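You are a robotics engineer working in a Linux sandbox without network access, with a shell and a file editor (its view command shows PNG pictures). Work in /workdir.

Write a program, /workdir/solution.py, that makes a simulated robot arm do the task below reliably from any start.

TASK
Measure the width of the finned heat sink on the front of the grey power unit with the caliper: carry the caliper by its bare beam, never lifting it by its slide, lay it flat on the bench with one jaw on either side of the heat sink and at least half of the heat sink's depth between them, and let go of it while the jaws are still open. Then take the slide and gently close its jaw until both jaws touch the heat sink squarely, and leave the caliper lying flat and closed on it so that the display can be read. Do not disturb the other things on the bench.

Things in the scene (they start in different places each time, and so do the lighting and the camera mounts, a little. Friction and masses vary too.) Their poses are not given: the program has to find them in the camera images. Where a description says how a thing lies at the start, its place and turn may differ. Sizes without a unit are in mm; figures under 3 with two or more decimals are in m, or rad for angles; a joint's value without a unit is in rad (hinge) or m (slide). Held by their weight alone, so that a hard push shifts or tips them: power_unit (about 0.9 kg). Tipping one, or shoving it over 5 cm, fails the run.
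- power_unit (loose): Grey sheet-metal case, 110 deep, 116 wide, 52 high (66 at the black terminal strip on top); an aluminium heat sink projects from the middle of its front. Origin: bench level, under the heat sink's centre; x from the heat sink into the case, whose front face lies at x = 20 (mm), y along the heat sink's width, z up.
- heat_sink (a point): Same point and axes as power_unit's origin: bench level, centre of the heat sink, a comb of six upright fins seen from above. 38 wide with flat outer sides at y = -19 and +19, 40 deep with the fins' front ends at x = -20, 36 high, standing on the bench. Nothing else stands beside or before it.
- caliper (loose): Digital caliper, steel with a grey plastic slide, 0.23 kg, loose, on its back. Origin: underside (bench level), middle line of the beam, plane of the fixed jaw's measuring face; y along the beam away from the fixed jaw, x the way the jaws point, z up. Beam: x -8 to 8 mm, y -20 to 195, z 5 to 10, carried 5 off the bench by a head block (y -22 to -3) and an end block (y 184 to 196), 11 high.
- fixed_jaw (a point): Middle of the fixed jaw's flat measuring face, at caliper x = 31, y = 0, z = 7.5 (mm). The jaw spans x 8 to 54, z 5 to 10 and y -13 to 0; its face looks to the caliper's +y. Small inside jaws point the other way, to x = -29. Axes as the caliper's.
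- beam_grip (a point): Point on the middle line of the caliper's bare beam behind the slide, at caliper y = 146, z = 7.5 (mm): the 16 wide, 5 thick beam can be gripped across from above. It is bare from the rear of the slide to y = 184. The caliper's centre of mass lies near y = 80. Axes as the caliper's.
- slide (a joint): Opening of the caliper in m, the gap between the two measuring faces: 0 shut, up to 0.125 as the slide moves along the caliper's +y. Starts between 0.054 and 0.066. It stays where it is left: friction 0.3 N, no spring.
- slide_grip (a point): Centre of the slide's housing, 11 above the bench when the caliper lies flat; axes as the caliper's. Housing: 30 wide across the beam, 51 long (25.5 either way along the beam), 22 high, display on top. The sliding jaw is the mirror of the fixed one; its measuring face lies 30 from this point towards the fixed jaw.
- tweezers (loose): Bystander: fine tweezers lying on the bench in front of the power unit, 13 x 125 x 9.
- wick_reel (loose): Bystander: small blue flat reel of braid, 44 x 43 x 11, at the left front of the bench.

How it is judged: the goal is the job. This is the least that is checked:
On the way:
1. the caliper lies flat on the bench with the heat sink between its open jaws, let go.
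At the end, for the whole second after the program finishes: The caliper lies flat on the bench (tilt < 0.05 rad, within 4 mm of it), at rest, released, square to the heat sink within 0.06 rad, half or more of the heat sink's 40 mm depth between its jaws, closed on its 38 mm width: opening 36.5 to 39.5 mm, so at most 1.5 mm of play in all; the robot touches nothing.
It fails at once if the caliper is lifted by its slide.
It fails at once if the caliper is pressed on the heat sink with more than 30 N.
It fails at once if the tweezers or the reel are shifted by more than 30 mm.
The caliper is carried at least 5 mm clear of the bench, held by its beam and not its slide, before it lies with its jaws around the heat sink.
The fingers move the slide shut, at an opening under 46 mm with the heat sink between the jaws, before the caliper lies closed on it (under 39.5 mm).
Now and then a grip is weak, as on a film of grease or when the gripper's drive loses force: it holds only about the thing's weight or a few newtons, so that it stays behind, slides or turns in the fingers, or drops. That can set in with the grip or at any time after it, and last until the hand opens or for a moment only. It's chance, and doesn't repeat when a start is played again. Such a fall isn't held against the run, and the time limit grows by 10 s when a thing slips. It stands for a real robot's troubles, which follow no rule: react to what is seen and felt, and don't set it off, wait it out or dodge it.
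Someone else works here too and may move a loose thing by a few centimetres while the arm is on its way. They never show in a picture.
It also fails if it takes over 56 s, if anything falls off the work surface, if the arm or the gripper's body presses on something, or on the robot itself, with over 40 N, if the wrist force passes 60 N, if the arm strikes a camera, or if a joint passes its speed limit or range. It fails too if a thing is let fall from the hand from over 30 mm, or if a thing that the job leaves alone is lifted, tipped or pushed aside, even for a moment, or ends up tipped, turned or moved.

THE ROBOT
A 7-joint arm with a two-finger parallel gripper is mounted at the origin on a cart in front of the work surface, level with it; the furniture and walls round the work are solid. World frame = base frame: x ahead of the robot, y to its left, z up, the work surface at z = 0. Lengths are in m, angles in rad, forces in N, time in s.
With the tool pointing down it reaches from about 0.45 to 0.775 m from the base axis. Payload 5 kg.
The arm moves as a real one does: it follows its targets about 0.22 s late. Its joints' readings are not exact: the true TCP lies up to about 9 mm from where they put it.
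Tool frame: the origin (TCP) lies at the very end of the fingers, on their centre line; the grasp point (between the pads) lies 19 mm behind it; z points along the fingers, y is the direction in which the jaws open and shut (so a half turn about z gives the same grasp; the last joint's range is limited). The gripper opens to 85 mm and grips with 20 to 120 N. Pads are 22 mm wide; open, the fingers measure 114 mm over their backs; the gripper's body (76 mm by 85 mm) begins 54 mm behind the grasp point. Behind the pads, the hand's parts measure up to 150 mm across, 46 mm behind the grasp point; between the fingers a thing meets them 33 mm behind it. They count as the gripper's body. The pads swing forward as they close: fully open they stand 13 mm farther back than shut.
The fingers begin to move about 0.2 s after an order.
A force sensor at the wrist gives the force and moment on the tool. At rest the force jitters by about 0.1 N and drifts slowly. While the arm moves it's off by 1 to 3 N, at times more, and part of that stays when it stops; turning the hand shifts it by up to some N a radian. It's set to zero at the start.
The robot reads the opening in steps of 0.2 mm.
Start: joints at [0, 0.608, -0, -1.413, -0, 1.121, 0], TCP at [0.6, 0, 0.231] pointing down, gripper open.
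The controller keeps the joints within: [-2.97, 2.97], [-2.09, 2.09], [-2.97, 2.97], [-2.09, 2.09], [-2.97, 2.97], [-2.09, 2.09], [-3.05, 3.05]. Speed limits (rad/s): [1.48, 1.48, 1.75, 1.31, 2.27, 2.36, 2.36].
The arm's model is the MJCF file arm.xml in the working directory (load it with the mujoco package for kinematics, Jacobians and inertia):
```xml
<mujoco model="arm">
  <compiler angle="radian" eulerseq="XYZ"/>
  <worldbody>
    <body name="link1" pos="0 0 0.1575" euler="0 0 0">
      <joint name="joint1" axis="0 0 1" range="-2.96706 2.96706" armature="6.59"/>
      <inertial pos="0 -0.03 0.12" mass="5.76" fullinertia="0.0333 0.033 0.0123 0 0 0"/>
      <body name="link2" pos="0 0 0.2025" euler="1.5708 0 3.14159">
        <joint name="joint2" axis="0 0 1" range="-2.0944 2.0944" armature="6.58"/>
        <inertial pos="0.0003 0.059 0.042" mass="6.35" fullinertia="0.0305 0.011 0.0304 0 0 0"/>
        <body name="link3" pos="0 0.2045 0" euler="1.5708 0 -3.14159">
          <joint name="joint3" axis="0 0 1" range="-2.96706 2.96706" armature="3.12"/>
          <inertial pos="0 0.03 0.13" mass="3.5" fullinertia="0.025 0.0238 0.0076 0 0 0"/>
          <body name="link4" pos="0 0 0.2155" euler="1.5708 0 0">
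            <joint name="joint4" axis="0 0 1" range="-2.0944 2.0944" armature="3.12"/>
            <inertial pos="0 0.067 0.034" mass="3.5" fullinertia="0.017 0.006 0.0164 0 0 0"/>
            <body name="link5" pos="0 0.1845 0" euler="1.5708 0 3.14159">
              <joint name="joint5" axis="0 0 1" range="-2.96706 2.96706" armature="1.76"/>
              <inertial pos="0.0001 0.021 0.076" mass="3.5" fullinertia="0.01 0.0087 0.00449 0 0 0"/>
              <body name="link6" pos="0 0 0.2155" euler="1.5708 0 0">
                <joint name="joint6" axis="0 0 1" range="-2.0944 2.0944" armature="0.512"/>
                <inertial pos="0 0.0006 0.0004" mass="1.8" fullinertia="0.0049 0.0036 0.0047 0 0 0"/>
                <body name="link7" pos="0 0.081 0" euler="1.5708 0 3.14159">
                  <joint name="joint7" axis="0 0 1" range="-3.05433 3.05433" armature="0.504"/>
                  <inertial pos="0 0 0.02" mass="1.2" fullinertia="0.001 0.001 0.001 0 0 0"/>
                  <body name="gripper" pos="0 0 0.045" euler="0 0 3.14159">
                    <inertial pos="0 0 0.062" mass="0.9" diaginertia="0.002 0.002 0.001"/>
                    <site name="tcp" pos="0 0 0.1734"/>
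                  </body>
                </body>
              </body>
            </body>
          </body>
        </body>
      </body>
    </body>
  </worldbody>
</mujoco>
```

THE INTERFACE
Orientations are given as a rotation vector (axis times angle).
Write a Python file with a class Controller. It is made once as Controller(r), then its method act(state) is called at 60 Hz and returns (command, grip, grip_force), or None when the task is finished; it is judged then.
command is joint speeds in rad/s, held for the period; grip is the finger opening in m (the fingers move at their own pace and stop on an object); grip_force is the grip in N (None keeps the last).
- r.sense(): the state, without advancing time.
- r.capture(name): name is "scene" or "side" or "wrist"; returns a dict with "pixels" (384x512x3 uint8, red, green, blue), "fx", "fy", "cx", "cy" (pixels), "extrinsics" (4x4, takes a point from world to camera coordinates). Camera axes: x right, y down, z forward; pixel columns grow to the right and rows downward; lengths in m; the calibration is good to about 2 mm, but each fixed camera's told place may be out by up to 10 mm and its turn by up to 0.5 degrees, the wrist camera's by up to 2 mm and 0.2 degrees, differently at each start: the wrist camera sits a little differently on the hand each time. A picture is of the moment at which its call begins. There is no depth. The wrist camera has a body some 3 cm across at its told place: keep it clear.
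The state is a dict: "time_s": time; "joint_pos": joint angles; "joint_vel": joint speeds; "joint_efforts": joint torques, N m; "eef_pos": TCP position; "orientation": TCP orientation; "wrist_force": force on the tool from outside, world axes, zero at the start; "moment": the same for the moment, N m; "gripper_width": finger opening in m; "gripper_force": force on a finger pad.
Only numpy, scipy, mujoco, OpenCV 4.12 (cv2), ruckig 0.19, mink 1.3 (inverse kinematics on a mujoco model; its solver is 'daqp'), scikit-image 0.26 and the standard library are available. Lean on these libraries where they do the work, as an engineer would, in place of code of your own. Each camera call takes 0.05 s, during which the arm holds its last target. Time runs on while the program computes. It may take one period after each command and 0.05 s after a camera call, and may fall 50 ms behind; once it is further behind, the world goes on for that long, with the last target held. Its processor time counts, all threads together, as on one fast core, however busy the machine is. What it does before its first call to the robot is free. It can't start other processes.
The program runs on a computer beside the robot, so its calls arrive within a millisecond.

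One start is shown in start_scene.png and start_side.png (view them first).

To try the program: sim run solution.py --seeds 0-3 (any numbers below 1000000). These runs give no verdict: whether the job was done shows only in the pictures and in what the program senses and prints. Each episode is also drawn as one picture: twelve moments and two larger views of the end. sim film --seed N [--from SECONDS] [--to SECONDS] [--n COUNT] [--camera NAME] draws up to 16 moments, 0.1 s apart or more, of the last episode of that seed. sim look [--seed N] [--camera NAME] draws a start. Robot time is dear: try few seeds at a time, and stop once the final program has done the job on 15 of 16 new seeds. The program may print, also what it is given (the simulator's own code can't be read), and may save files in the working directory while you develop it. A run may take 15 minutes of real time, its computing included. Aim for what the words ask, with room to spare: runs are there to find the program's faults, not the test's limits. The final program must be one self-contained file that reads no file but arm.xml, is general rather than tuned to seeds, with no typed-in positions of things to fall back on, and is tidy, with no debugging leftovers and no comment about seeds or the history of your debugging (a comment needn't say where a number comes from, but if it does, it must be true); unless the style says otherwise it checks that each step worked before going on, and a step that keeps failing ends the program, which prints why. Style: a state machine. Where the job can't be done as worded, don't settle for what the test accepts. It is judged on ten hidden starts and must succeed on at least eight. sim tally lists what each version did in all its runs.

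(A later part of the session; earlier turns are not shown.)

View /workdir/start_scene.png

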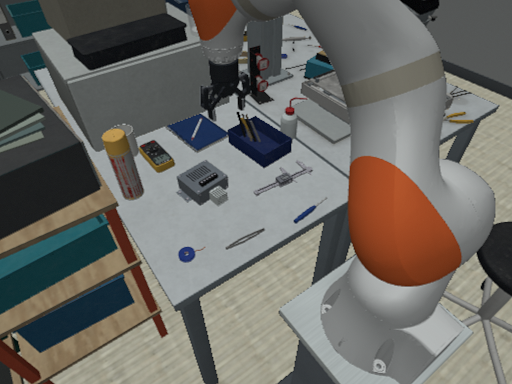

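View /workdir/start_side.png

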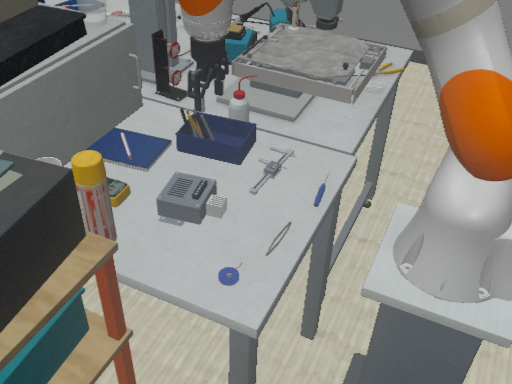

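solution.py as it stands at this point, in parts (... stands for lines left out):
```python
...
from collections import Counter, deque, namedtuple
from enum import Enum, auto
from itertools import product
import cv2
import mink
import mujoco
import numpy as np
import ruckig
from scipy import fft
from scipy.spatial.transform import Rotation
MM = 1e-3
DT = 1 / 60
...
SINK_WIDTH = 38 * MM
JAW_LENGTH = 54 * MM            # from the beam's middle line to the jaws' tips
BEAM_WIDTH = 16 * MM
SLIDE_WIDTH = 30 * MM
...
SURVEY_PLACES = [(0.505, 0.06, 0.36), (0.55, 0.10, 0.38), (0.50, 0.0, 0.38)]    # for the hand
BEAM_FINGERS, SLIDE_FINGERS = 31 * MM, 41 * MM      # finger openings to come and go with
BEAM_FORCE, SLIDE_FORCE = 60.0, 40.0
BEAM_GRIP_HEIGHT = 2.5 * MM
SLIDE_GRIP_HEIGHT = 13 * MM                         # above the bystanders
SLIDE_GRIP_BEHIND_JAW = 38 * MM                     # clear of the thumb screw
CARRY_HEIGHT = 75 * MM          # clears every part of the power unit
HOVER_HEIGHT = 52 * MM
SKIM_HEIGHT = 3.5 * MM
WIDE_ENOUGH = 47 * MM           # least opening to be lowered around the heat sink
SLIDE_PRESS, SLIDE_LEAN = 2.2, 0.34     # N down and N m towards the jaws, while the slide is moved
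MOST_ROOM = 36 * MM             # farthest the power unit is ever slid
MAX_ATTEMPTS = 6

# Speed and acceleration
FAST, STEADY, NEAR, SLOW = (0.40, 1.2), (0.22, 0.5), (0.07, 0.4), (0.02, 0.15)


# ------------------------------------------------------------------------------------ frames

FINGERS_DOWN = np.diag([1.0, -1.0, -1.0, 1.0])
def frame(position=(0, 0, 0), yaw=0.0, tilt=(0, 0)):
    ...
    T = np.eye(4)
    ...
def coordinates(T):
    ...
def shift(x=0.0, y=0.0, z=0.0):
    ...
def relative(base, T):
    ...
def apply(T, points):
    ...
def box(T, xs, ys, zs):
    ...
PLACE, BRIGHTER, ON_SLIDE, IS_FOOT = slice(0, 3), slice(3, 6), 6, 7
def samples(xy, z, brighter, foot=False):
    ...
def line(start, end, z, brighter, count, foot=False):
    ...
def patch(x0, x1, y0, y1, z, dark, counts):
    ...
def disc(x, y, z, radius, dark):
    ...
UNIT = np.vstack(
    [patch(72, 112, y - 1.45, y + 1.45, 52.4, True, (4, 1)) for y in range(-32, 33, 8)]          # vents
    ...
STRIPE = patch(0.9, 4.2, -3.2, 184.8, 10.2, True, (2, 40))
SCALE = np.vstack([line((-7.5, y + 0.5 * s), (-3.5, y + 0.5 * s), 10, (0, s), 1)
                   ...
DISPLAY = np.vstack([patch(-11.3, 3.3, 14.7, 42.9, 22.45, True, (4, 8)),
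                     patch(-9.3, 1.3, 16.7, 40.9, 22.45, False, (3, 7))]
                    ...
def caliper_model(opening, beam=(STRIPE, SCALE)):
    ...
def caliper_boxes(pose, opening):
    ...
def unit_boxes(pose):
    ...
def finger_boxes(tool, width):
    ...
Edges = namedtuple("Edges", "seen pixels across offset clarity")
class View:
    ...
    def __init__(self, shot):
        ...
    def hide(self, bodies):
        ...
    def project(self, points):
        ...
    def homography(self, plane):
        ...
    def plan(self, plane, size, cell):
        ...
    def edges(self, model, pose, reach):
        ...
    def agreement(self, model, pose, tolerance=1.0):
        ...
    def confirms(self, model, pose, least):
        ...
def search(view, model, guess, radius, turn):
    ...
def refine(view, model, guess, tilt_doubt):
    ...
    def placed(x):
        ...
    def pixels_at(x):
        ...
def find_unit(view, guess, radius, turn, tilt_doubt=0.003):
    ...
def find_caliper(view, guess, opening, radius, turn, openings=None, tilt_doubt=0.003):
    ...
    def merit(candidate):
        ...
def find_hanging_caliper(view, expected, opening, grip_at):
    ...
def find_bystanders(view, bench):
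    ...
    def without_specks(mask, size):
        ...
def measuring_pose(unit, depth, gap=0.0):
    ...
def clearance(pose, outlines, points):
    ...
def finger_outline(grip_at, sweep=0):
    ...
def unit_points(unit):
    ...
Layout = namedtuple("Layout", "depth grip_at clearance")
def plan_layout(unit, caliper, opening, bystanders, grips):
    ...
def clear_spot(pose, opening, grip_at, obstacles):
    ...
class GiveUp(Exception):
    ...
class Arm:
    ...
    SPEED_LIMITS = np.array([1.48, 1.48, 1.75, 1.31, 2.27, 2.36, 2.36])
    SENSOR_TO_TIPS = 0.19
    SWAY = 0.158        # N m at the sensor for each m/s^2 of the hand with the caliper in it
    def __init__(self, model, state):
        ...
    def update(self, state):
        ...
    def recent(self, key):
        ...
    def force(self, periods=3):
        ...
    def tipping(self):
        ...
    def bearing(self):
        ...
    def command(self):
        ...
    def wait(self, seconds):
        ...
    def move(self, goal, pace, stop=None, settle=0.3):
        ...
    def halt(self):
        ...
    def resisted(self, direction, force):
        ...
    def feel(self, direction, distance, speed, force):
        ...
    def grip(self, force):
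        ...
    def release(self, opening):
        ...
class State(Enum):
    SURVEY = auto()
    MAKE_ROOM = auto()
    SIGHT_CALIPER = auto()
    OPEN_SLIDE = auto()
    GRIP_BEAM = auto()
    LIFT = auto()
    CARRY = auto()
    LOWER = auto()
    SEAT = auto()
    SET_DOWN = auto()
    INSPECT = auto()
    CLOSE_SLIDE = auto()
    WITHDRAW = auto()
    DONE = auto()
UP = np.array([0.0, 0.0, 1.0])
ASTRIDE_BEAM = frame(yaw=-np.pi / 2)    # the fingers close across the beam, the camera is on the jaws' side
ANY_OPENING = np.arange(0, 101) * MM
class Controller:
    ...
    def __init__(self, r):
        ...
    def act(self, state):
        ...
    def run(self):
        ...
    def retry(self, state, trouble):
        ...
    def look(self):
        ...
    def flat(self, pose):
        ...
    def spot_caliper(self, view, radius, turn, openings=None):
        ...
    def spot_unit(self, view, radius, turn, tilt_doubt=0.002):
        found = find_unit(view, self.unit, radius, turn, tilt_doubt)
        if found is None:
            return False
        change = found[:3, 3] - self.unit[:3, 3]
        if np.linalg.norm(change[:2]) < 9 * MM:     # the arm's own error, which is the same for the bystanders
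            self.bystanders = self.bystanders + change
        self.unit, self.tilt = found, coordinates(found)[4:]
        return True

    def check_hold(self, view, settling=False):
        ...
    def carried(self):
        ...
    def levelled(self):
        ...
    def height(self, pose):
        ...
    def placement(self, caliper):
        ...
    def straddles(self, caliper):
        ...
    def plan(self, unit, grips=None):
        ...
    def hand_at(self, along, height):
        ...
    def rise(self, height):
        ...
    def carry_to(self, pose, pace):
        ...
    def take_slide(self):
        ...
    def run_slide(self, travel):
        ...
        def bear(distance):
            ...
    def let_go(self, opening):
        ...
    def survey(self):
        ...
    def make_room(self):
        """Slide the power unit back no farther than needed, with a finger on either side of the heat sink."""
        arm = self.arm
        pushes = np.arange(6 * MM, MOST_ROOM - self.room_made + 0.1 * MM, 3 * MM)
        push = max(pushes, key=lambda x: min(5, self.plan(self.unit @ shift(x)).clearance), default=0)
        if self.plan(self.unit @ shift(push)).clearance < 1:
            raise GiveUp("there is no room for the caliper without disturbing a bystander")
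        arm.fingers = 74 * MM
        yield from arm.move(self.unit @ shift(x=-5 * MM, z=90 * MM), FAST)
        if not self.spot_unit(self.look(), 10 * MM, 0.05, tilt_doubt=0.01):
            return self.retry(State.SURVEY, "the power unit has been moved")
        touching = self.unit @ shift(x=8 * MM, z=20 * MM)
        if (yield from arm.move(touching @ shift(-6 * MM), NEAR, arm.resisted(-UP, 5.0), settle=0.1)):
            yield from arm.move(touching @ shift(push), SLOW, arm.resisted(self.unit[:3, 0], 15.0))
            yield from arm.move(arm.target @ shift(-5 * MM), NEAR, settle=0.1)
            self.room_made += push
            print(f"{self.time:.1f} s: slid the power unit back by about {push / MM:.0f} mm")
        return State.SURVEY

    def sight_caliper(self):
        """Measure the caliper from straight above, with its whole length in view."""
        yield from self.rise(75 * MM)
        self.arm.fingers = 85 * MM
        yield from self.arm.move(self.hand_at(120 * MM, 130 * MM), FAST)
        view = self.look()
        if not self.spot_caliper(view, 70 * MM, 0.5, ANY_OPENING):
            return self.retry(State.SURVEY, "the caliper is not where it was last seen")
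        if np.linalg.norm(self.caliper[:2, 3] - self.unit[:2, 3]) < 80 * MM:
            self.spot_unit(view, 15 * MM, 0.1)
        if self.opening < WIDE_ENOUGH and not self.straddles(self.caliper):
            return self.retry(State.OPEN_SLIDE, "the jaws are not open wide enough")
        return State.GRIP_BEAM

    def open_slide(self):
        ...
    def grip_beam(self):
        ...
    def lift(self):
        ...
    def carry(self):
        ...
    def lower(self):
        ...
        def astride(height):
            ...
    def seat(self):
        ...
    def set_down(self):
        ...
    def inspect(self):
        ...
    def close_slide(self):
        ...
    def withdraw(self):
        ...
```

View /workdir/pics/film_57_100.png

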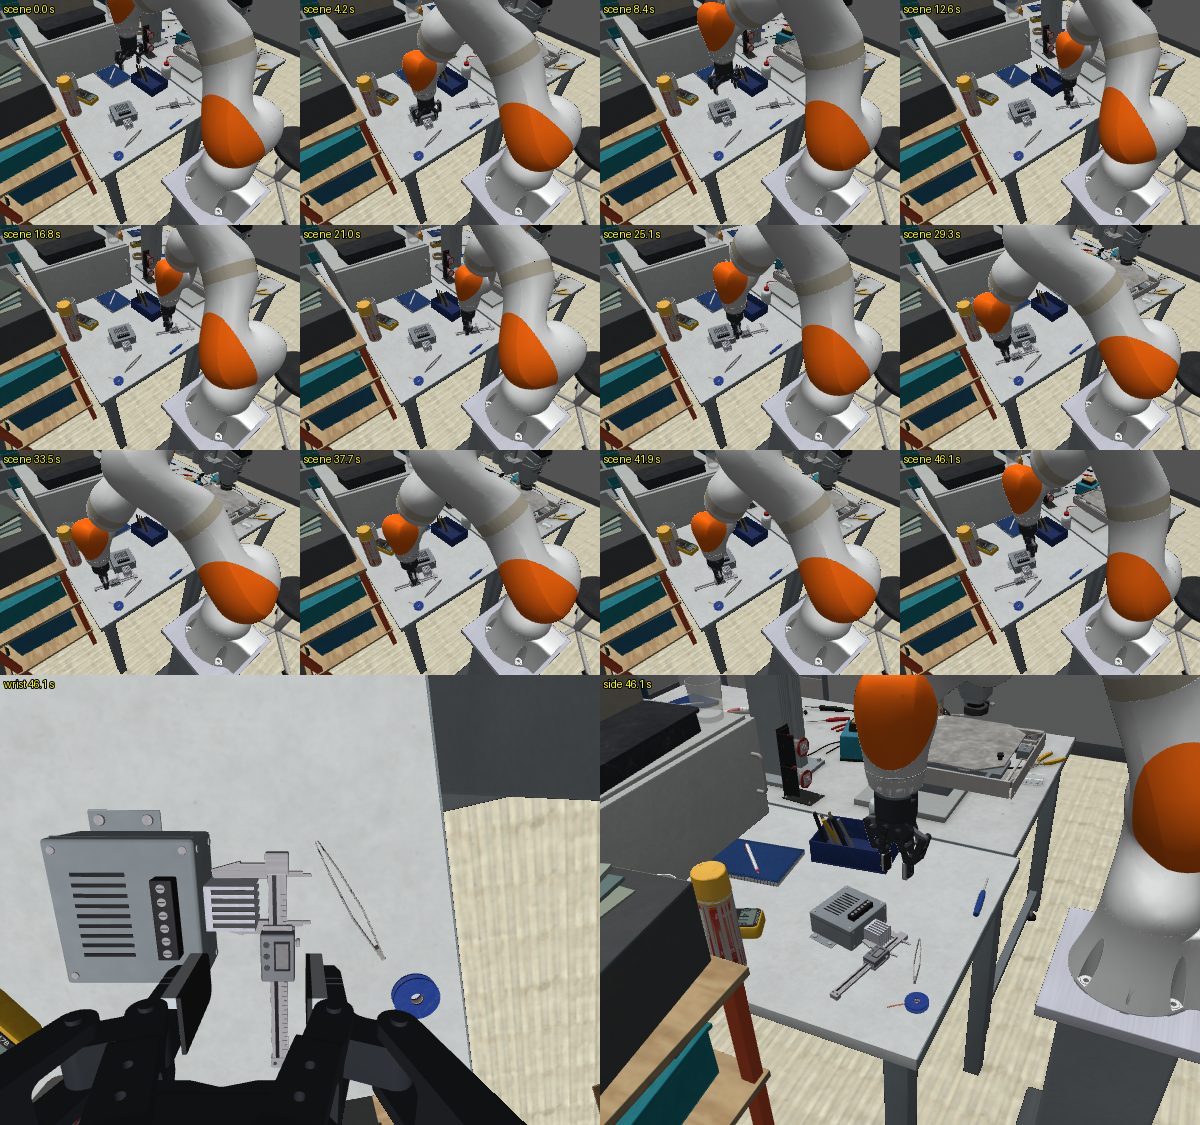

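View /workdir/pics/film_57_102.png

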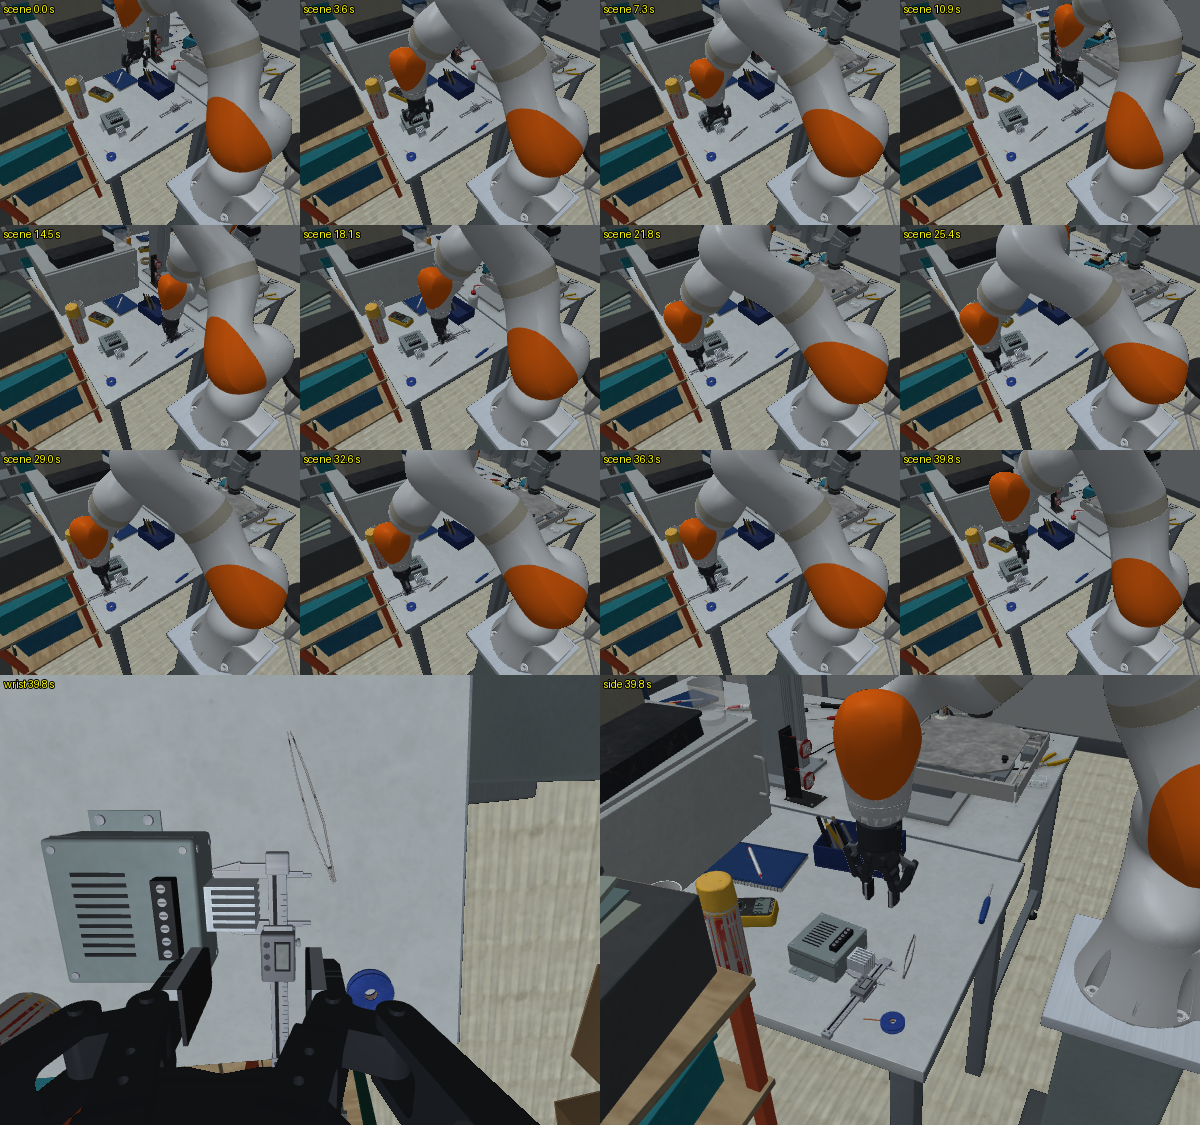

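```bash
cd /workdir && sim film --seed 100 --from 14.2 --to 17.2 --n 12 --camera wrist; sim run solution.py --seeds 104-107
```

```text
picture: /workdir/pics/part_1_100.png
seed 104: ran (31.01 s, 0.51 s of it while the program computed)
  peaks (forces smoothed over 0.04 s; joint_speed as a share of its limit): {'wrist_N': 11.04, 'joint_speed': 0.63}
  printed:
    19.8 s: opening 62.0 mm, gap at the fixed jaw -0.1 mm, depth 32.8 mm, skew 0.001 rad, tilt 0.014 rad
    28.5 s: opening 38.3 mm, gap at the fixed jaw -0.1 mm, depth 32.8 mm, skew 0.001 rad, tilt 0.008 rad
    Done: the caliper lies closed on the heat sink, opening 38.3 mm.
seed 105: ran (31.22 s, 0.65 s of it while the program computed)
  peaks (forces smoothed over 0.04 s; joint_speed as a share of its limit): {'wrist_N': 13.35, 'joint_speed': 0.52}; upsets: ['caliper was moved 29 mm at 2.9 s']
  printed:
    19.9 s: opening 61.8 mm, gap at the fixed jaw -0.1 mm, depth 32.6 mm, skew 0.001 rad, tilt 0.008 rad
    28.8 s: opening 38.3 mm, gap at the fixed jaw -0.1 mm, depth 32.6 mm, skew -0.000 rad, tilt 0.009 rad
    Done: the caliper lies closed on the heat sink, opening 38.3 mm.
seed 106: ran (31.0 s, 0.65 s of it while the program computed)
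  peaks (forces smoothed over 0.04 s; joint_speed as a share of its limit): {'wrist_N': 12.22, 'joint_speed': 0.53}
  printed:
    20.2 s: opening 58.2 mm, gap at the fixed jaw 0.1 mm, depth 37.3 mm, skew -0.000 rad, tilt 0.006 rad
    28.5 s: opening 38.5 mm, gap at the fixed jaw 0.1 mm, depth 37.3 mm, skew -0.001 rad, tilt 0.004 rad
    Done: the caliper lies closed on the heat sink, opening 38.5 mm.
seed 107: ran (32.01 s, 0.66 s of it while the program computed)
  peaks (forces smoothed over 0.04 s; joint_speed as a share of its limit): {'wrist_N': 12.44, 'joint_speed': 0.48}
  printed:
    8.8 s: the caliper slipped on the way; next LIFT
    21.3 s: opening 56.3 mm, gap at the fixed jaw -0.1 mm, depth 32.7 mm, skew -0.001 rad, tilt 0.006 rad
    29.5 s: opening 38.3 mm, gap at the fixed jaw -0.2 mm, depth 32.7 mm, skew -0.001 rad, tilt 0.006 rad
    Done: the caliper lies closed on the heat sink, opening 38.3 mm.
seed 104 drawn, picture: /workdir/pics/film_61_104.png
seed 105 drawn, picture: /workdir/pics/film_61_105.png
seed 106 drawn, picture: /workdir/pics/film_61_106.png
seed 107 drawn, picture: /workdir/pics/film_61_107.png
4 run
```

View /workdir/pics/part_1_100.png

View /workdir/pics/film_61_107.png

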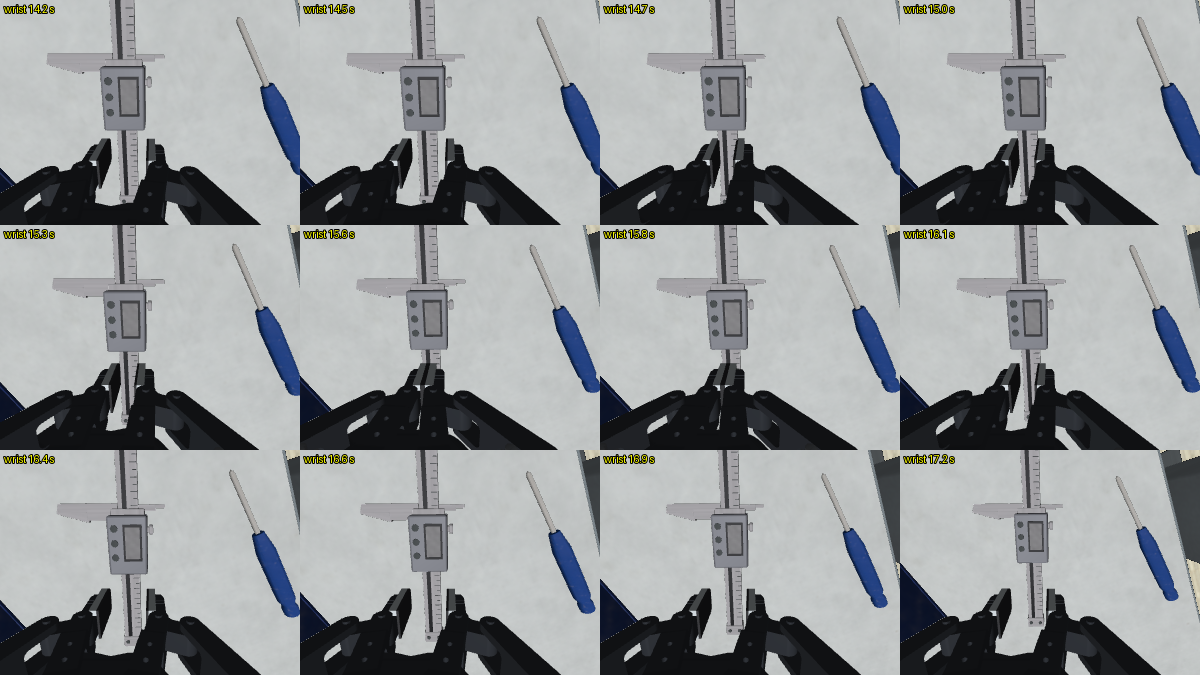

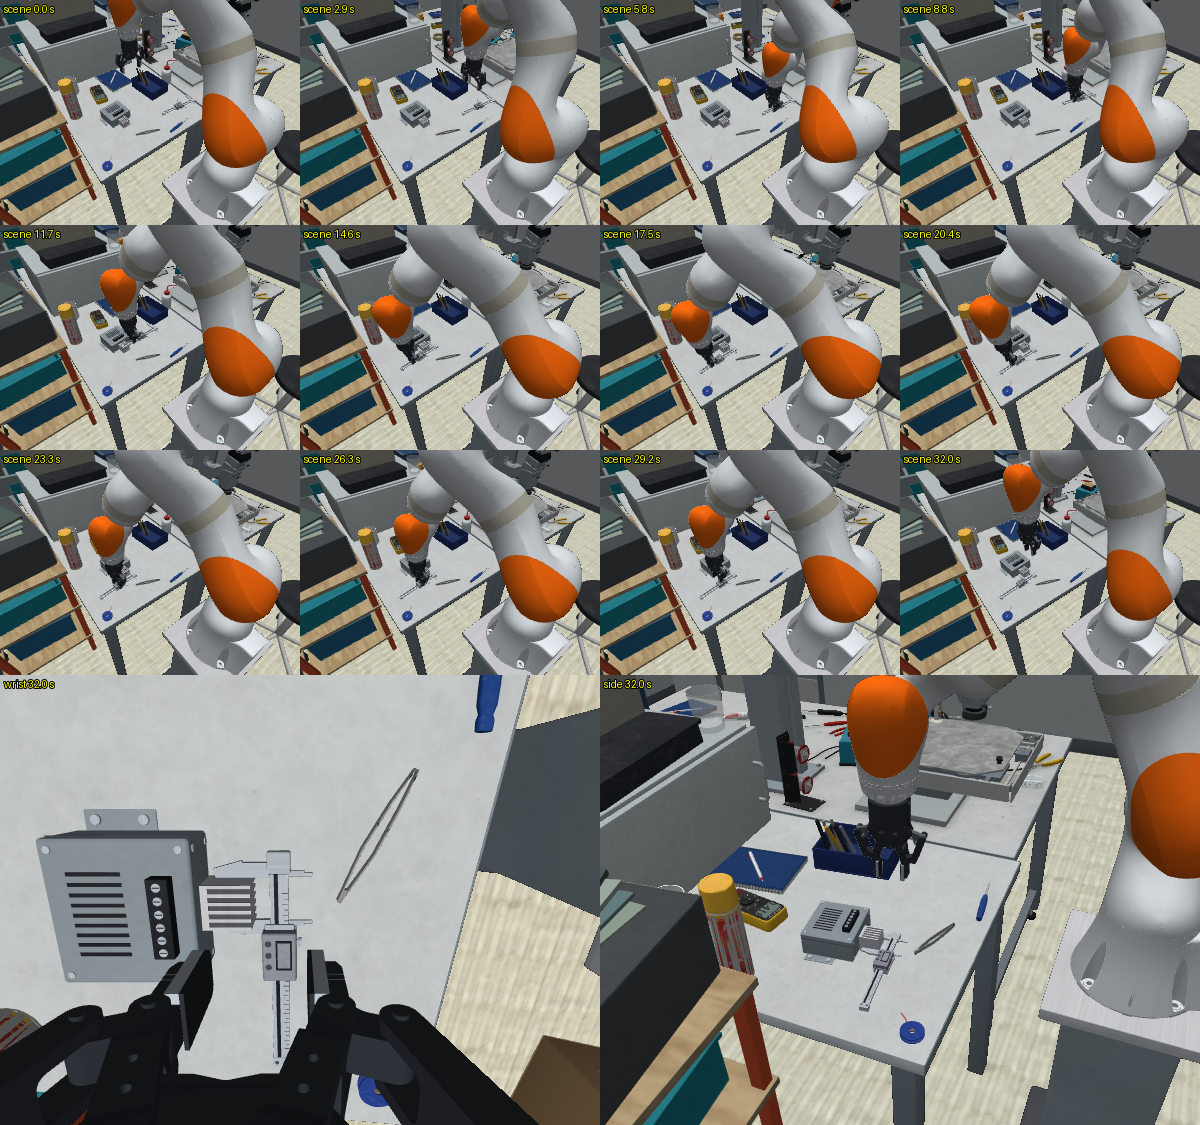

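```bash
cd /workdir && sim run solution.py --seeds 108-111
```

```text
seed 108: ran (30.99 s, 0.64 s of it while the program computed)
  peaks (forces smoothed over 0.04 s; joint_speed as a share of its limit): {'wrist_N': 12.07, 'joint_speed': 0.48}; upsets: ['caliper was moved 27 mm at 2.8 s']
  printed:
    20.0 s: opening 59.6 mm, gap at the fixed jaw 0.0 mm, depth 32.8 mm, skew 0.000 rad, tilt 0.005 rad
    28.5 s: opening 38.3 mm, gap at the fixed jaw -0.1 mm, depth 32.8 mm, skew 0.000 rad, tilt 0.011 rad
    Done: the caliper lies closed on the heat sink, opening 38.3 mm.
seed 109: stopped at 56.00 s: out of time (56.0 s, 1.74 s of it while the program computed)
  peaks (forces smoothed over 0.04 s; joint_speed as a share of its limit): {'wrist_N': 11.38, 'joint_speed': 0.53}
  printed:
    1.1 s: a bystander lies where the caliper has to go; next MAKE_ROOM
    6.6 s: slid the power unit back by about 15 mm
    22.0 s: no clear way to the heat sink was seen; next SET_DOWN
    41.9 s: no clear way to the heat sink was seen; next SET_DOWN
seed 110: ran (30.07 s, 0.62 s of it while the program computed)
  peaks (forces smoothed over 0.04 s; joint_speed as a share of its limit): {'wrist_N': 12.45, 'joint_speed': 0.56}
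  printed:
    19.5 s: opening 55.5 mm, gap at the fixed jaw 0.1 mm, depth 32.5 mm, skew 0.001 rad, tilt 0.007 rad
    27.6 s: opening 38.3 mm, gap at the fixed jaw 0.0 mm, depth 32.5 mm, skew 0.001 rad, tilt 0.007 rad
    Done: the caliper lies closed on the heat sink, opening 38.3 mm.
seed 111: ran (30.24 s, 0.66 s of it while the program computed)
  peaks (forces smoothed over 0.04 s; joint_speed as a share of its limit): {'wrist_N': 13.61, 'joint_speed': 0.56}
  printed:
    19.2 s: opening 57.3 mm, gap at the fixed jaw 0.1 mm, depth 32.4 mm, skew -0.001 rad, tilt 0.008 rad
    27.8 s: opening 38.4 mm, gap at the fixed jaw 0.0 mm, depth 32.5 mm, skew -0.001 rad, tilt 0.006 rad
    Done: the caliper lies closed on the heat sink, opening 38.4 mm.
seed 108 drawn, picture: /workdir/pics/film_65_108.png
seed 109 drawn, picture: /workdir/pics/film_65_109.png
seed 110 drawn, picture: /workdir/pics/film_65_110.png
seed 111 drawn, picture: /workdir/pics/film_65_111.png
4 run
```

View /workdir/pics/film_65_109.png

```bash
cd /workdir && cat dev/wrap.py; cat dev/pics.py; sim film --seed 109 --from 17.5 --to 22.5 --n 12 --camera wrist
```

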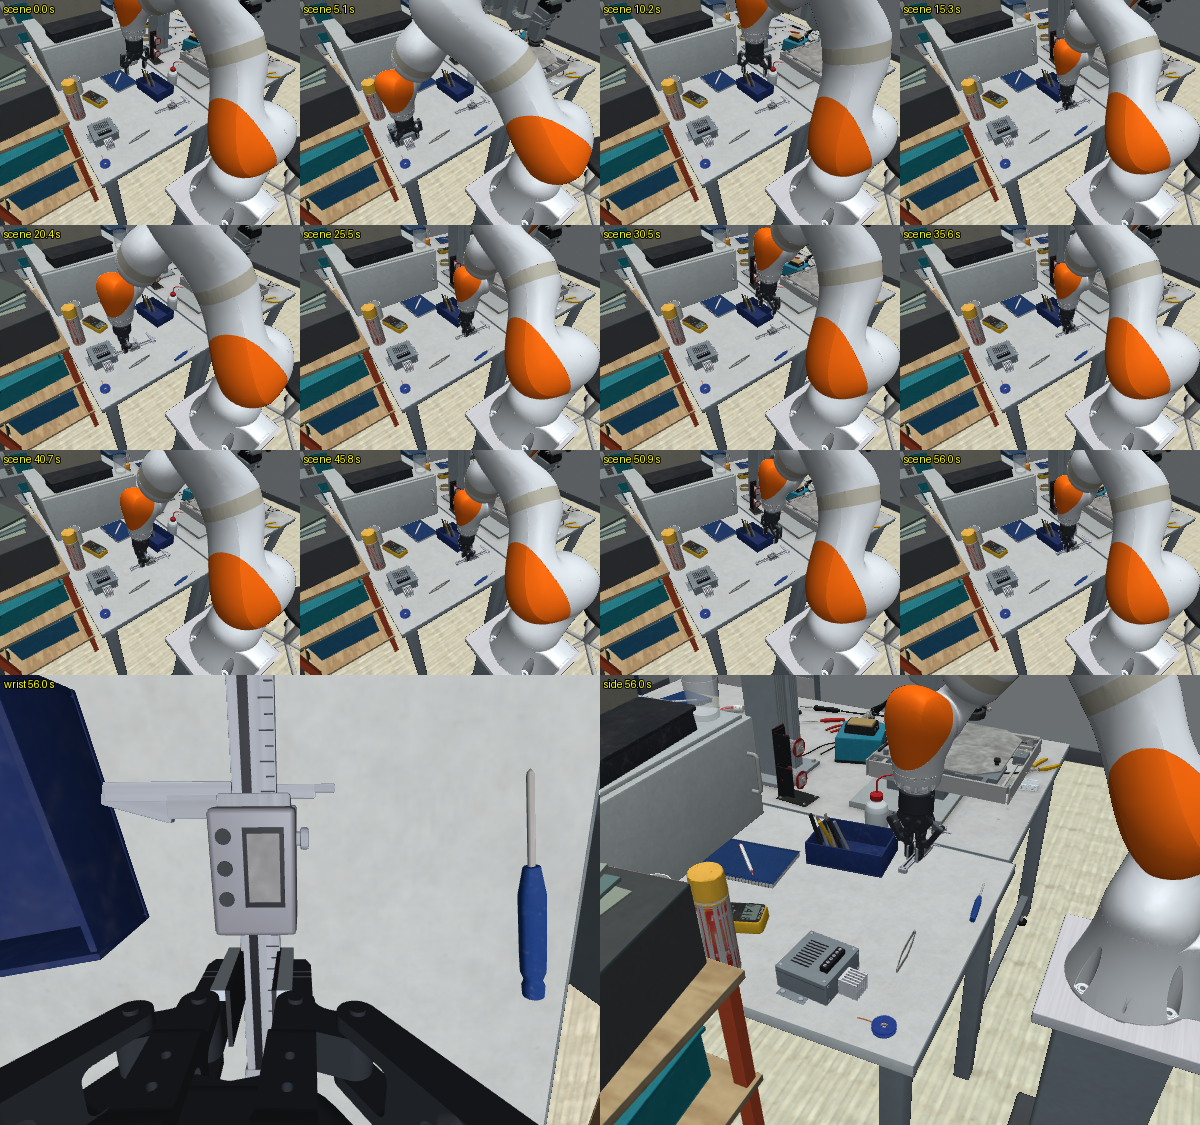

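```text
import sys,pickle,time,hashlib; sys.path.insert(0,'/workdir')
import numpy as np, solution as S
np.set_printoptions(precision=4,suppress=True,linewidth=170)
class R:
    def __init__(s,r,c): s.r=r;s.c=c
    def sense(s): return s.r.sense()
    def capture(s,n):
        p=s.r.capture(n); c=s.c
        c.pics.append(dict(p,st=c.st,state=c.name,unit=c.unit,caliper=c.caliper,opening=c.opening,hob=c.hand_on_beam)); return p
class Controller(S.Controller):
    def __init__(s,r):
        s.pics=[];s.log=[];s.name=''
        super().__init__(R(r,s))
        for st in S.State:
            n=st.name.lower()
            if hasattr(s,n): setattr(s,n,s.wrapf(n,getattr(s,n)))
    def wrapf(s,n,f):
        def g():
            s.name=n; print('[%.1f] %s'%(s.time,n)); x=yield from f(); return x
        return g
    def spot_caliper(s,*a,**k):
        ok=super().spot_caliper(*a,**k); print('   cal',ok,S.coordinates(s.caliper),'%.4f'%s.opening,a[0].agreement(S.caliper_model(s.opening),s.caliper)[1]); return ok
    def spot_unit(s,*a,**k):
        ok=super().spot_unit(*a,**k); print('   unit',ok,S.coordinates(s.unit),np.array(a[0].agreement(S.UNIT,s.unit))); return ok
    def check_hold(s,v,**k):
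        ok=super().check_hold(v,**k); print('   held',ok,S.coordinates(s.hand_on_beam)); return ok
    def act(s,st):
        s.st=st; out=super().act(st); s.log.append(dict(st,name=s.name,target=s.arm.target[:3,3].copy()))
        if out is None or (st['time_s']>54 and not hasattr(s,'saved')):
            s.saved=1; tag='%.3f_%.3f'%tuple(s.pics[1]['unit'][:2,3]) if len(s.pics)>1 and s.pics[1]['unit'] is not None else 'x'
            pickle.dump((s.log,s.pics),open(f'data/run_{tag}.pkl','wb')); print('saved',tag)
        return out
import sys;sys.path.insert(0,'.');from util import *
log,pics=pickle.load(open(f'data/run_{sys.argv[1]}.pkl','rb'));ims=[]
if len(sys.argv)>2: pics=pics[int(sys.argv[2]):int(sys.argv[3])]
for p in pics:
    im=cv2.convertScaleAbs(p['pixels'][...,::-1],alpha=1.3);cv2.putText(im,'%s %.1f'%(p['state'],p['st']['time_s']),(5,375),0,.6,(0,255,255));ims.append(im)
ims+=[ims[0]*0]*(-len(ims)%4)
cv2.imwrite('pics/a.png',np.vstack([np.hstack(ims[i:i+4]) for i in range(0,len(ims),4)]))
picture: /workdir/pics/part_2_109.png
```

```bash
cd /workdir && cat > dev/wrap3.py <<'E'
import sys; sys.path.insert(0,'/workdir'); sys.path.insert(0,'/workdir/dev')
import wrap, pickle, numpy as np, solution as S
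class Controller(wrap.Controller):
    def plan(s,unit,grips=None):
        l=super().plan(unit,grips); print('   plan',S.coordinates(unit)[:4],l); 
        if s.pics: s.pics[-1]['by']=s.bystanders.copy()
        return l
    def act(s,st):
        out=super().act(st)
        if st['time_s']>22.5:
            pickle.dump((s.log,s.pics),open('data/run_109.pkl','wb')); return None
        return out
E
sim run dev/wrap3.py --seeds 109 && python dev/pics.py 109
```

```text
seed 109: ran (23.81 s, 0.92 s of it while the program computed)
  peaks (forces smoothed over 0.04 s; joint_speed as a share of its limit): {'wrist_N': 11.21, 'joint_speed': 0.52}
  printed:
    [0.0] survey
       plan [ 0.4603  0.2403  0.003  -0.0867] Layout(depth=np.float64(0.037), grip_at=np.float64(0.1381076986074085), clearance=np.float64(-7.367581040438306))
    1.1 s: a bystander lies where the caliper has to go; next MAKE_ROOM
    [1.1] make_room
       plan [ 0.4662  0.2398  0.003  -0.0867] Layout(depth=np.float64(0.037), grip_at=np.float64(0.1381076986074085), clearance=np.float64(-2.835704803675206))
       plan [ 0.4692  0.2395  0.003  -0.0867] Layout(depth=np.float64(0.037), grip_at=np.float64(0.1381076986074085), clearance=np.float64(0.16429519632474054))
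       plan [ 0.4722  0.2392  0.003  -0.0867] Layout(depth=np.float64(0.037), grip_at=np.float64(0.1381076986074085), clearance=np.float64(3.164295196324801))
       plan [ 0.4752  0.239   0.003  -0.0867] Layout(depth=np.float64(0.037), grip_at=np.float64(0.1381076986074085), clearance=np.float64(6.164295196324801))
       plan [ 0.4782  0.2387  0.003  -0.0867] Layout(depth=np.float64(0.035500000000000004), grip_at=np.float64(0.1381076986074085), clearance=np.float64(7.664295196324801))
       plan [ 0.4812  0.2385  0.003  -0.0867] Layout(depth=np.float64(0.0325), grip_at=np.float64(0.1381076986074085), clearance=np.float64(7.664295196324801))
       plan [ 0.4842  0.2382  0.003  -0.0867] Layout(depth=np.float64(0.0325), grip_at=np.float64(0.1381076986074085), clearance=np.float64(8.308767626529402))
       plan [ 0.4872  0.2379  0.003  -0.0867] Layout(depth=np.float64(0.0325), grip_at=np.float64(0.1381076986074085), clearance=np.float64(11.30876762652941))
       plan [ 0.4901  0.2377  0.003  -0.0867] Layout(depth=np.float64(0.0325), grip_at=np.float64(0.1381076986074085), clearance=np.float64(14.30876762652941))
       plan [ 0.4931  0.2374  0.003  -0.0867] Layout(depth=np.float64(0.0325), grip_at=np.float64(0.1381076986074085), clearance=np.float64(17.30876762652941))
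       plan [ 0.4961  0.2372  0.003  -0.0867] Layout(depth=np.float64(0.0325), grip_at=np.float64(0.1381076986074085), clearance=np.float64(20.308767626529466))
       plan [ 0.4752  0.239   0.003  -0.0867] Layout(depth=np.float64(0.037), grip_at=np.float64(0.1381076986074085), clearance=np.float64(6.164295196324801))
       unit True [ 0.458   0.2453  0.0042 -0.0875 -0.0007 -0.0126] [224 243]
    6.6 s: slid the power unit back by about 15 mm
    [6.6] survey
       plan [ 0.4759  0.2394  0.0021 -0.0924] Layout(depth=np.float64(0.037), grip_at=np.float64(0.13798048901656967), clearance=np.float64(5.3355884629272765))
    [8.9] sight_caliper
       cal True [ 0.4851 -0.2504  0.0033 -0.1206 -0.0014 -0.0119] 0.0612 163
    [11.1] grip_beam
       plan [ 0.4759  0.2394  0.0021 -0.0924] Layout(depth=np.float64(0.037), grip_at=np.float64(0.13817469048525183), clearance=np.float64(5.3355884629272765))
       cal True [ 0.4854 -0.2491  0.0044 -0.1189 -0.0014 -0.0119] 0.0609 117
       cal True [ 0.4848 -0.2488  0.0041 -0.1051 -0.0014 -0.0119] 0.0609 94
    [14.4] lift
       held None [ 0.0025  0.138   0.0038 -1.5749  0.001  -0.    ]
    [15.3] carry
       held None [ 0.0025  0.138   0.0038 -1.5749  0.001   0.    ]
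       unit True [ 0.4692  0.2467  0.0044 -0.0903  0.0017 -0.0111] [133 133]
       plan [ 0.4692  0.2467  0.0044 -0.0903] Layout(depth=np.float64(0.037), grip_at=np.float64(0.1380230415189456), clearance=np.float64(-2.06183239814348))
    22.1 s: no clear way to the heat sink was seen; next SET_DOWN
    [22.1] set_down
seed 109 drawn, picture: /workdir/pics/film_66_109.png
1 run
```

```bash
cd /workdir && python - <<'E'
s=open('solution.py').read()
s=s.replace('''        if np.linalg.norm(change[:2]) < 9 * MM:     # the arm's own error, which is the same for the bystanders
''','''        if np.linalg.norm(change[:2]) < ARM_ERROR:      # then the bystanders seem to shift alike
''')
s=s.replace('''MAX_ATTEMPTS = 6
''','''ARM_ERROR = 15 * MM             # allowed between two sightings of an unmoved thing from different arm poses
MAX_ATTEMPTS = 6
''')
s=s.replace("self.spot_unit(self.look(), 10 * MM, 0.05, tilt_doubt=0.01)","self.spot_unit(self.look(), ARM_ERROR, 0.05, tilt_doubt=0.01)")
s=s.replace("self.spot_unit(view, 15 * MM, 0.1)","self.spot_unit(view, ARM_ERROR, 0.1)")
open('solution.py','w').write(s)
E
grep -n ARM_ERROR solution.py; awk 'length>120' solution.py; sim run solution.py --seeds 109
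```

```text
45:ARM_ERROR = 15 * MM             # allowed between two sightings of an unmoved thing from different arm poses
617:        if np.linalg.norm(change[:2]) < ARM_ERROR:      # then the bystanders seem to shift alike
780:        if not self.spot_unit(self.look(), ARM_ERROR, 0.05, tilt_doubt=0.01):
799:            self.spot_unit(view, ARM_ERROR, 0.1)
seed 109: ran (41.22 s, 1.03 s of it while the program computed)
  peaks (forces smoothed over 0.04 s; joint_speed as a share of its limit): {'wrist_N': 11.19, 'joint_speed': 0.52}
  printed:
    1.1 s: a bystander lies where the caliper has to go; next MAKE_ROOM
    6.6 s: slid the power unit back by about 15 mm
    19.2 s: the caliper slipped on the way; next LIFT
    30.1 s: opening 61.0 mm, gap at the fixed jaw -0.1 mm, depth 37.2 mm, skew 0.000 rad, tilt 0.006 rad
    38.8 s: opening 38.4 mm, gap at the fixed jaw -0.0 mm, depth 37.1 mm, skew 0.002 rad, tilt 0.007 rad
    Done: the caliper lies closed on the heat sink, opening 38.4 mm.
seed 109 drawn, picture: /workdir/pics/film_67_109.png
1 run
```

View /workdir/pics/film_67_109.png

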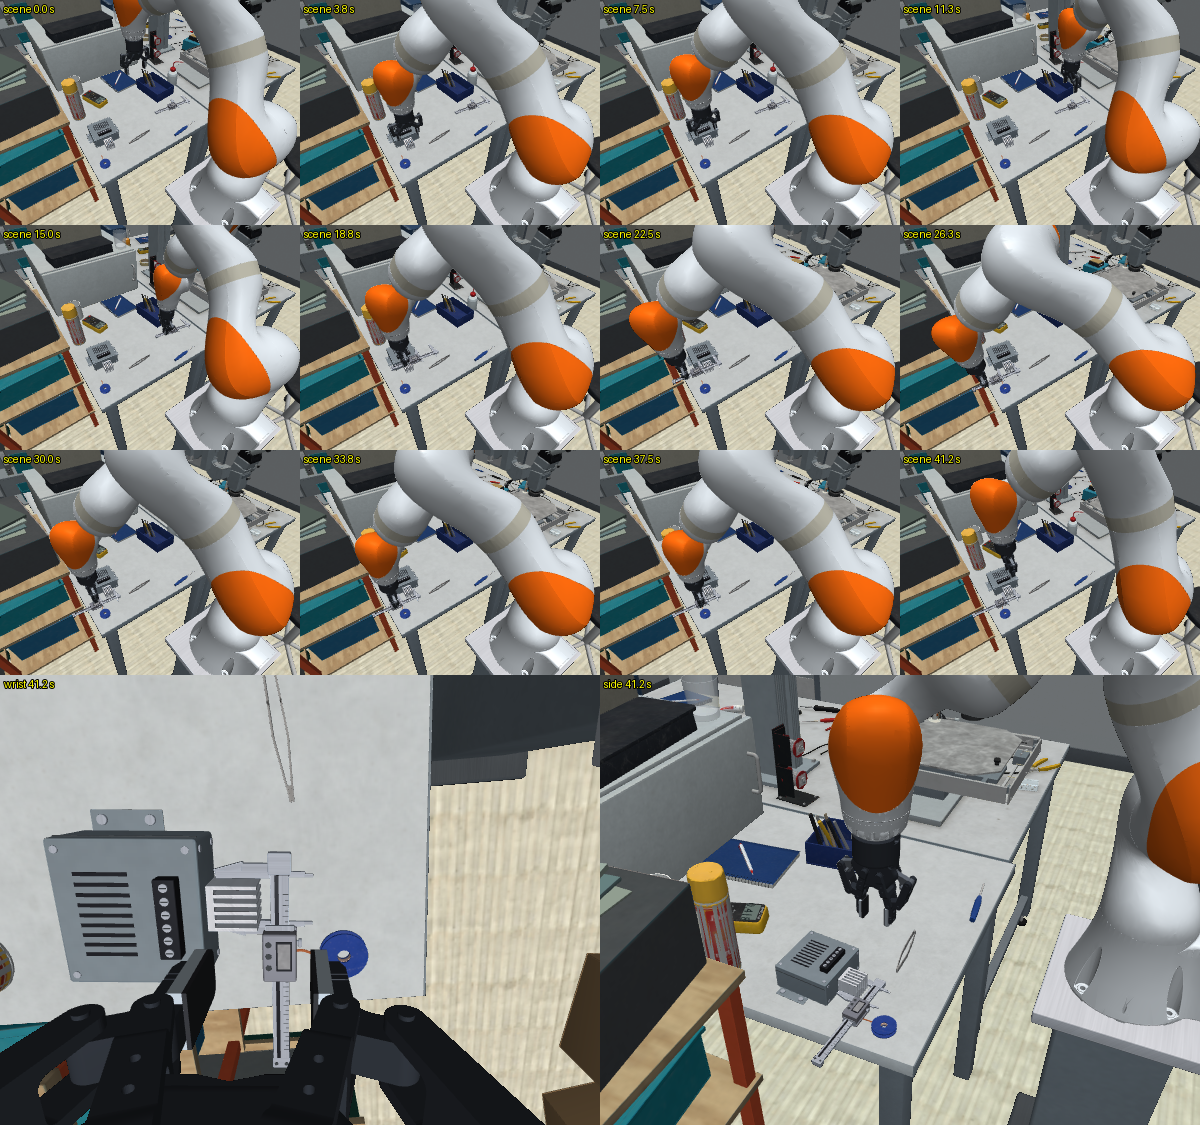

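```bash
cd /workdir && sim run solution.py --seeds 112-115
```

```text
seed 112: ran (30.86 s, 0.64 s of it while the program computed)
  peaks (forces smoothed over 0.04 s; joint_speed as a share of its limit): {'wrist_N': 12.37, 'joint_speed': 0.54}
  printed:
    19.8 s: opening 58.1 mm, gap at the fixed jaw -0.0 mm, depth 32.8 mm, skew 0.001 rad, tilt 0.009 rad
    28.4 s: opening 38.3 mm, gap at the fixed jaw -0.1 mm, depth 32.7 mm, skew -0.001 rad, tilt 0.007 rad
    Done: the caliper lies closed on the heat sink, opening 38.3 mm.
seed 113: ran (30.67 s, 0.66 s of it while the program computed)
  peaks (forces smoothed over 0.04 s; joint_speed as a share of its limit): {'wrist_N': 13.02, 'joint_speed': 0.59}
  printed:
    20.0 s: opening 54.9 mm, gap at the fixed jaw -0.0 mm, depth 32.5 mm, skew 0.000 rad, tilt 0.008 rad
    28.2 s: opening 38.3 mm, gap at the fixed jaw -0.1 mm, depth 32.3 mm, skew -0.000 rad, tilt 0.006 rad
    Done: the caliper lies closed on the heat sink, opening 38.3 mm.
seed 114: ran (31.29 s, 0.66 s of it while the program computed)
  peaks (forces smoothed over 0.04 s; joint_speed as a share of its limit): {'wrist_N': 13.11, 'joint_speed': 0.52}
  printed:
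    20.0 s: opening 65.1 mm, gap at the fixed jaw 0.0 mm, depth 32.4 mm, skew 0.001 rad, tilt 0.011 rad
    28.8 s: opening 38.3 mm, gap at the fixed jaw -0.1 mm, depth 32.4 mm, skew 0.001 rad, tilt 0.011 rad
    Done: the caliper lies closed on the heat sink, opening 38.3 mm.
seed 115: ran (30.29 s, 0.66 s of it while the program computed)
  peaks (forces smoothed over 0.04 s; joint_speed as a share of its limit): {'wrist_N': 25.4, 'joint_speed': 0.51}
  printed:
    19.6 s: opening 57.0 mm, gap at the fixed jaw -0.0 mm, depth 37.1 mm, skew 0.001 rad, tilt 0.007 rad
    27.8 s: opening 38.4 mm, gap at the fixed jaw -0.0 mm, depth 37.5 mm, skew 0.002 rad, tilt 0.005 rad
    Done: the caliper lies closed on the heat sink, opening 38.4 mm.
seed 112 drawn, picture: /workdir/pics/film_71_112.png
seed 113 drawn, picture: /workdir/pics/film_71_113.png
seed 114 drawn, picture: /workdir/pics/film_71_114.png
seed 115 drawn, picture: /workdir/pics/film_71_115.png
4 run
```

View /workdir/pics/film_71_115.png

```bash
cd /workdir && sim tally | tail -5; cat dev/log.py
```

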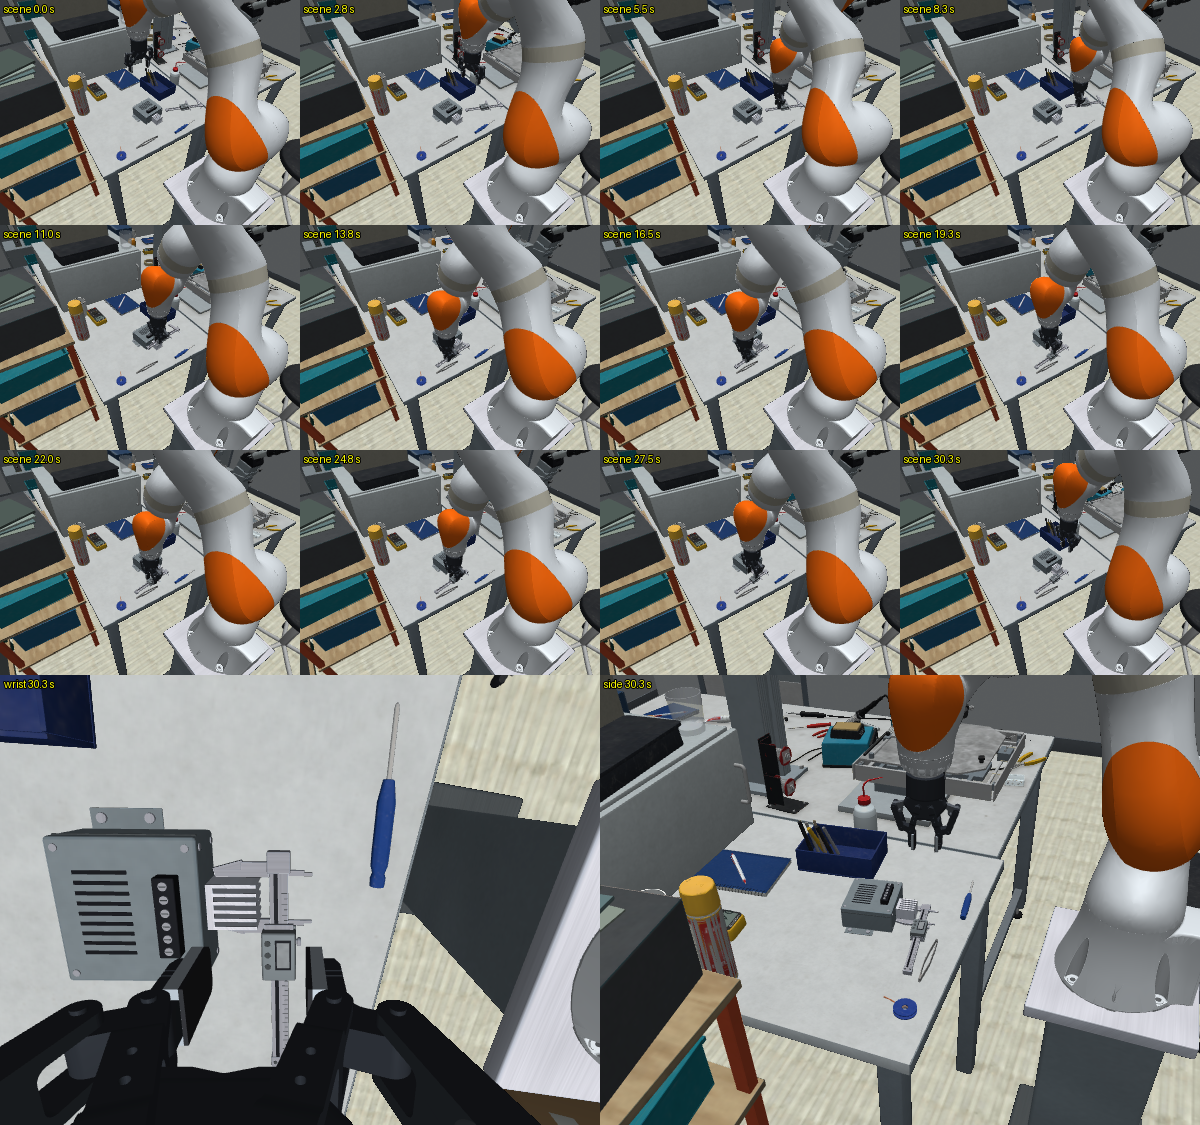

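```text
version 14, dev/f_g.py: 1 runs, on seeds 36; peak wrist force 14 N, highest fall 0 mm, largest shift of a thing to be left alone 0 mm
version 15, dev/f_h.py: 1 runs, on seeds 37; peak wrist force 12 N, highest fall 0 mm, largest shift of a thing to be left alone 0 mm
version 16, solution.py: 12 runs, on seeds 100-111; peak wrist force 19 N, highest fall 0 mm, largest shift of a thing to be left alone 0 mm
version 17, dev/wrap3.py: 1 runs, on seeds 109; peak wrist force 11 N, highest fall 0 mm, largest shift of a thing to be left alone 0 mm
version 18, solution.py as it stands: 5 runs, on seeds 109,112-115; peak wrist force 25 N, highest fall 0 mm, largest shift of a thing to be left alone 0 mm
import sys;from util import *
log,pics=pickle.load(open(f'data/run_{sys.argv[1]}.pkl','rb'));a,b,n=float(sys.argv[2]),float(sys.argv[3]),int(sys.argv[4])
for l in log[::n]:
    if a<=l['time_s']<=b: print('%.2f'%l['time_s'],l['name'][:8],(l['eef_pos']*1000).round(2),((l['target']-l['eef_pos'])*1000).round(2),l['wrist_force'].round(2),l['moment'].round(3),'%.1f %.0f'%(l['gripper_width']*1000,l['gripper_force']))
```

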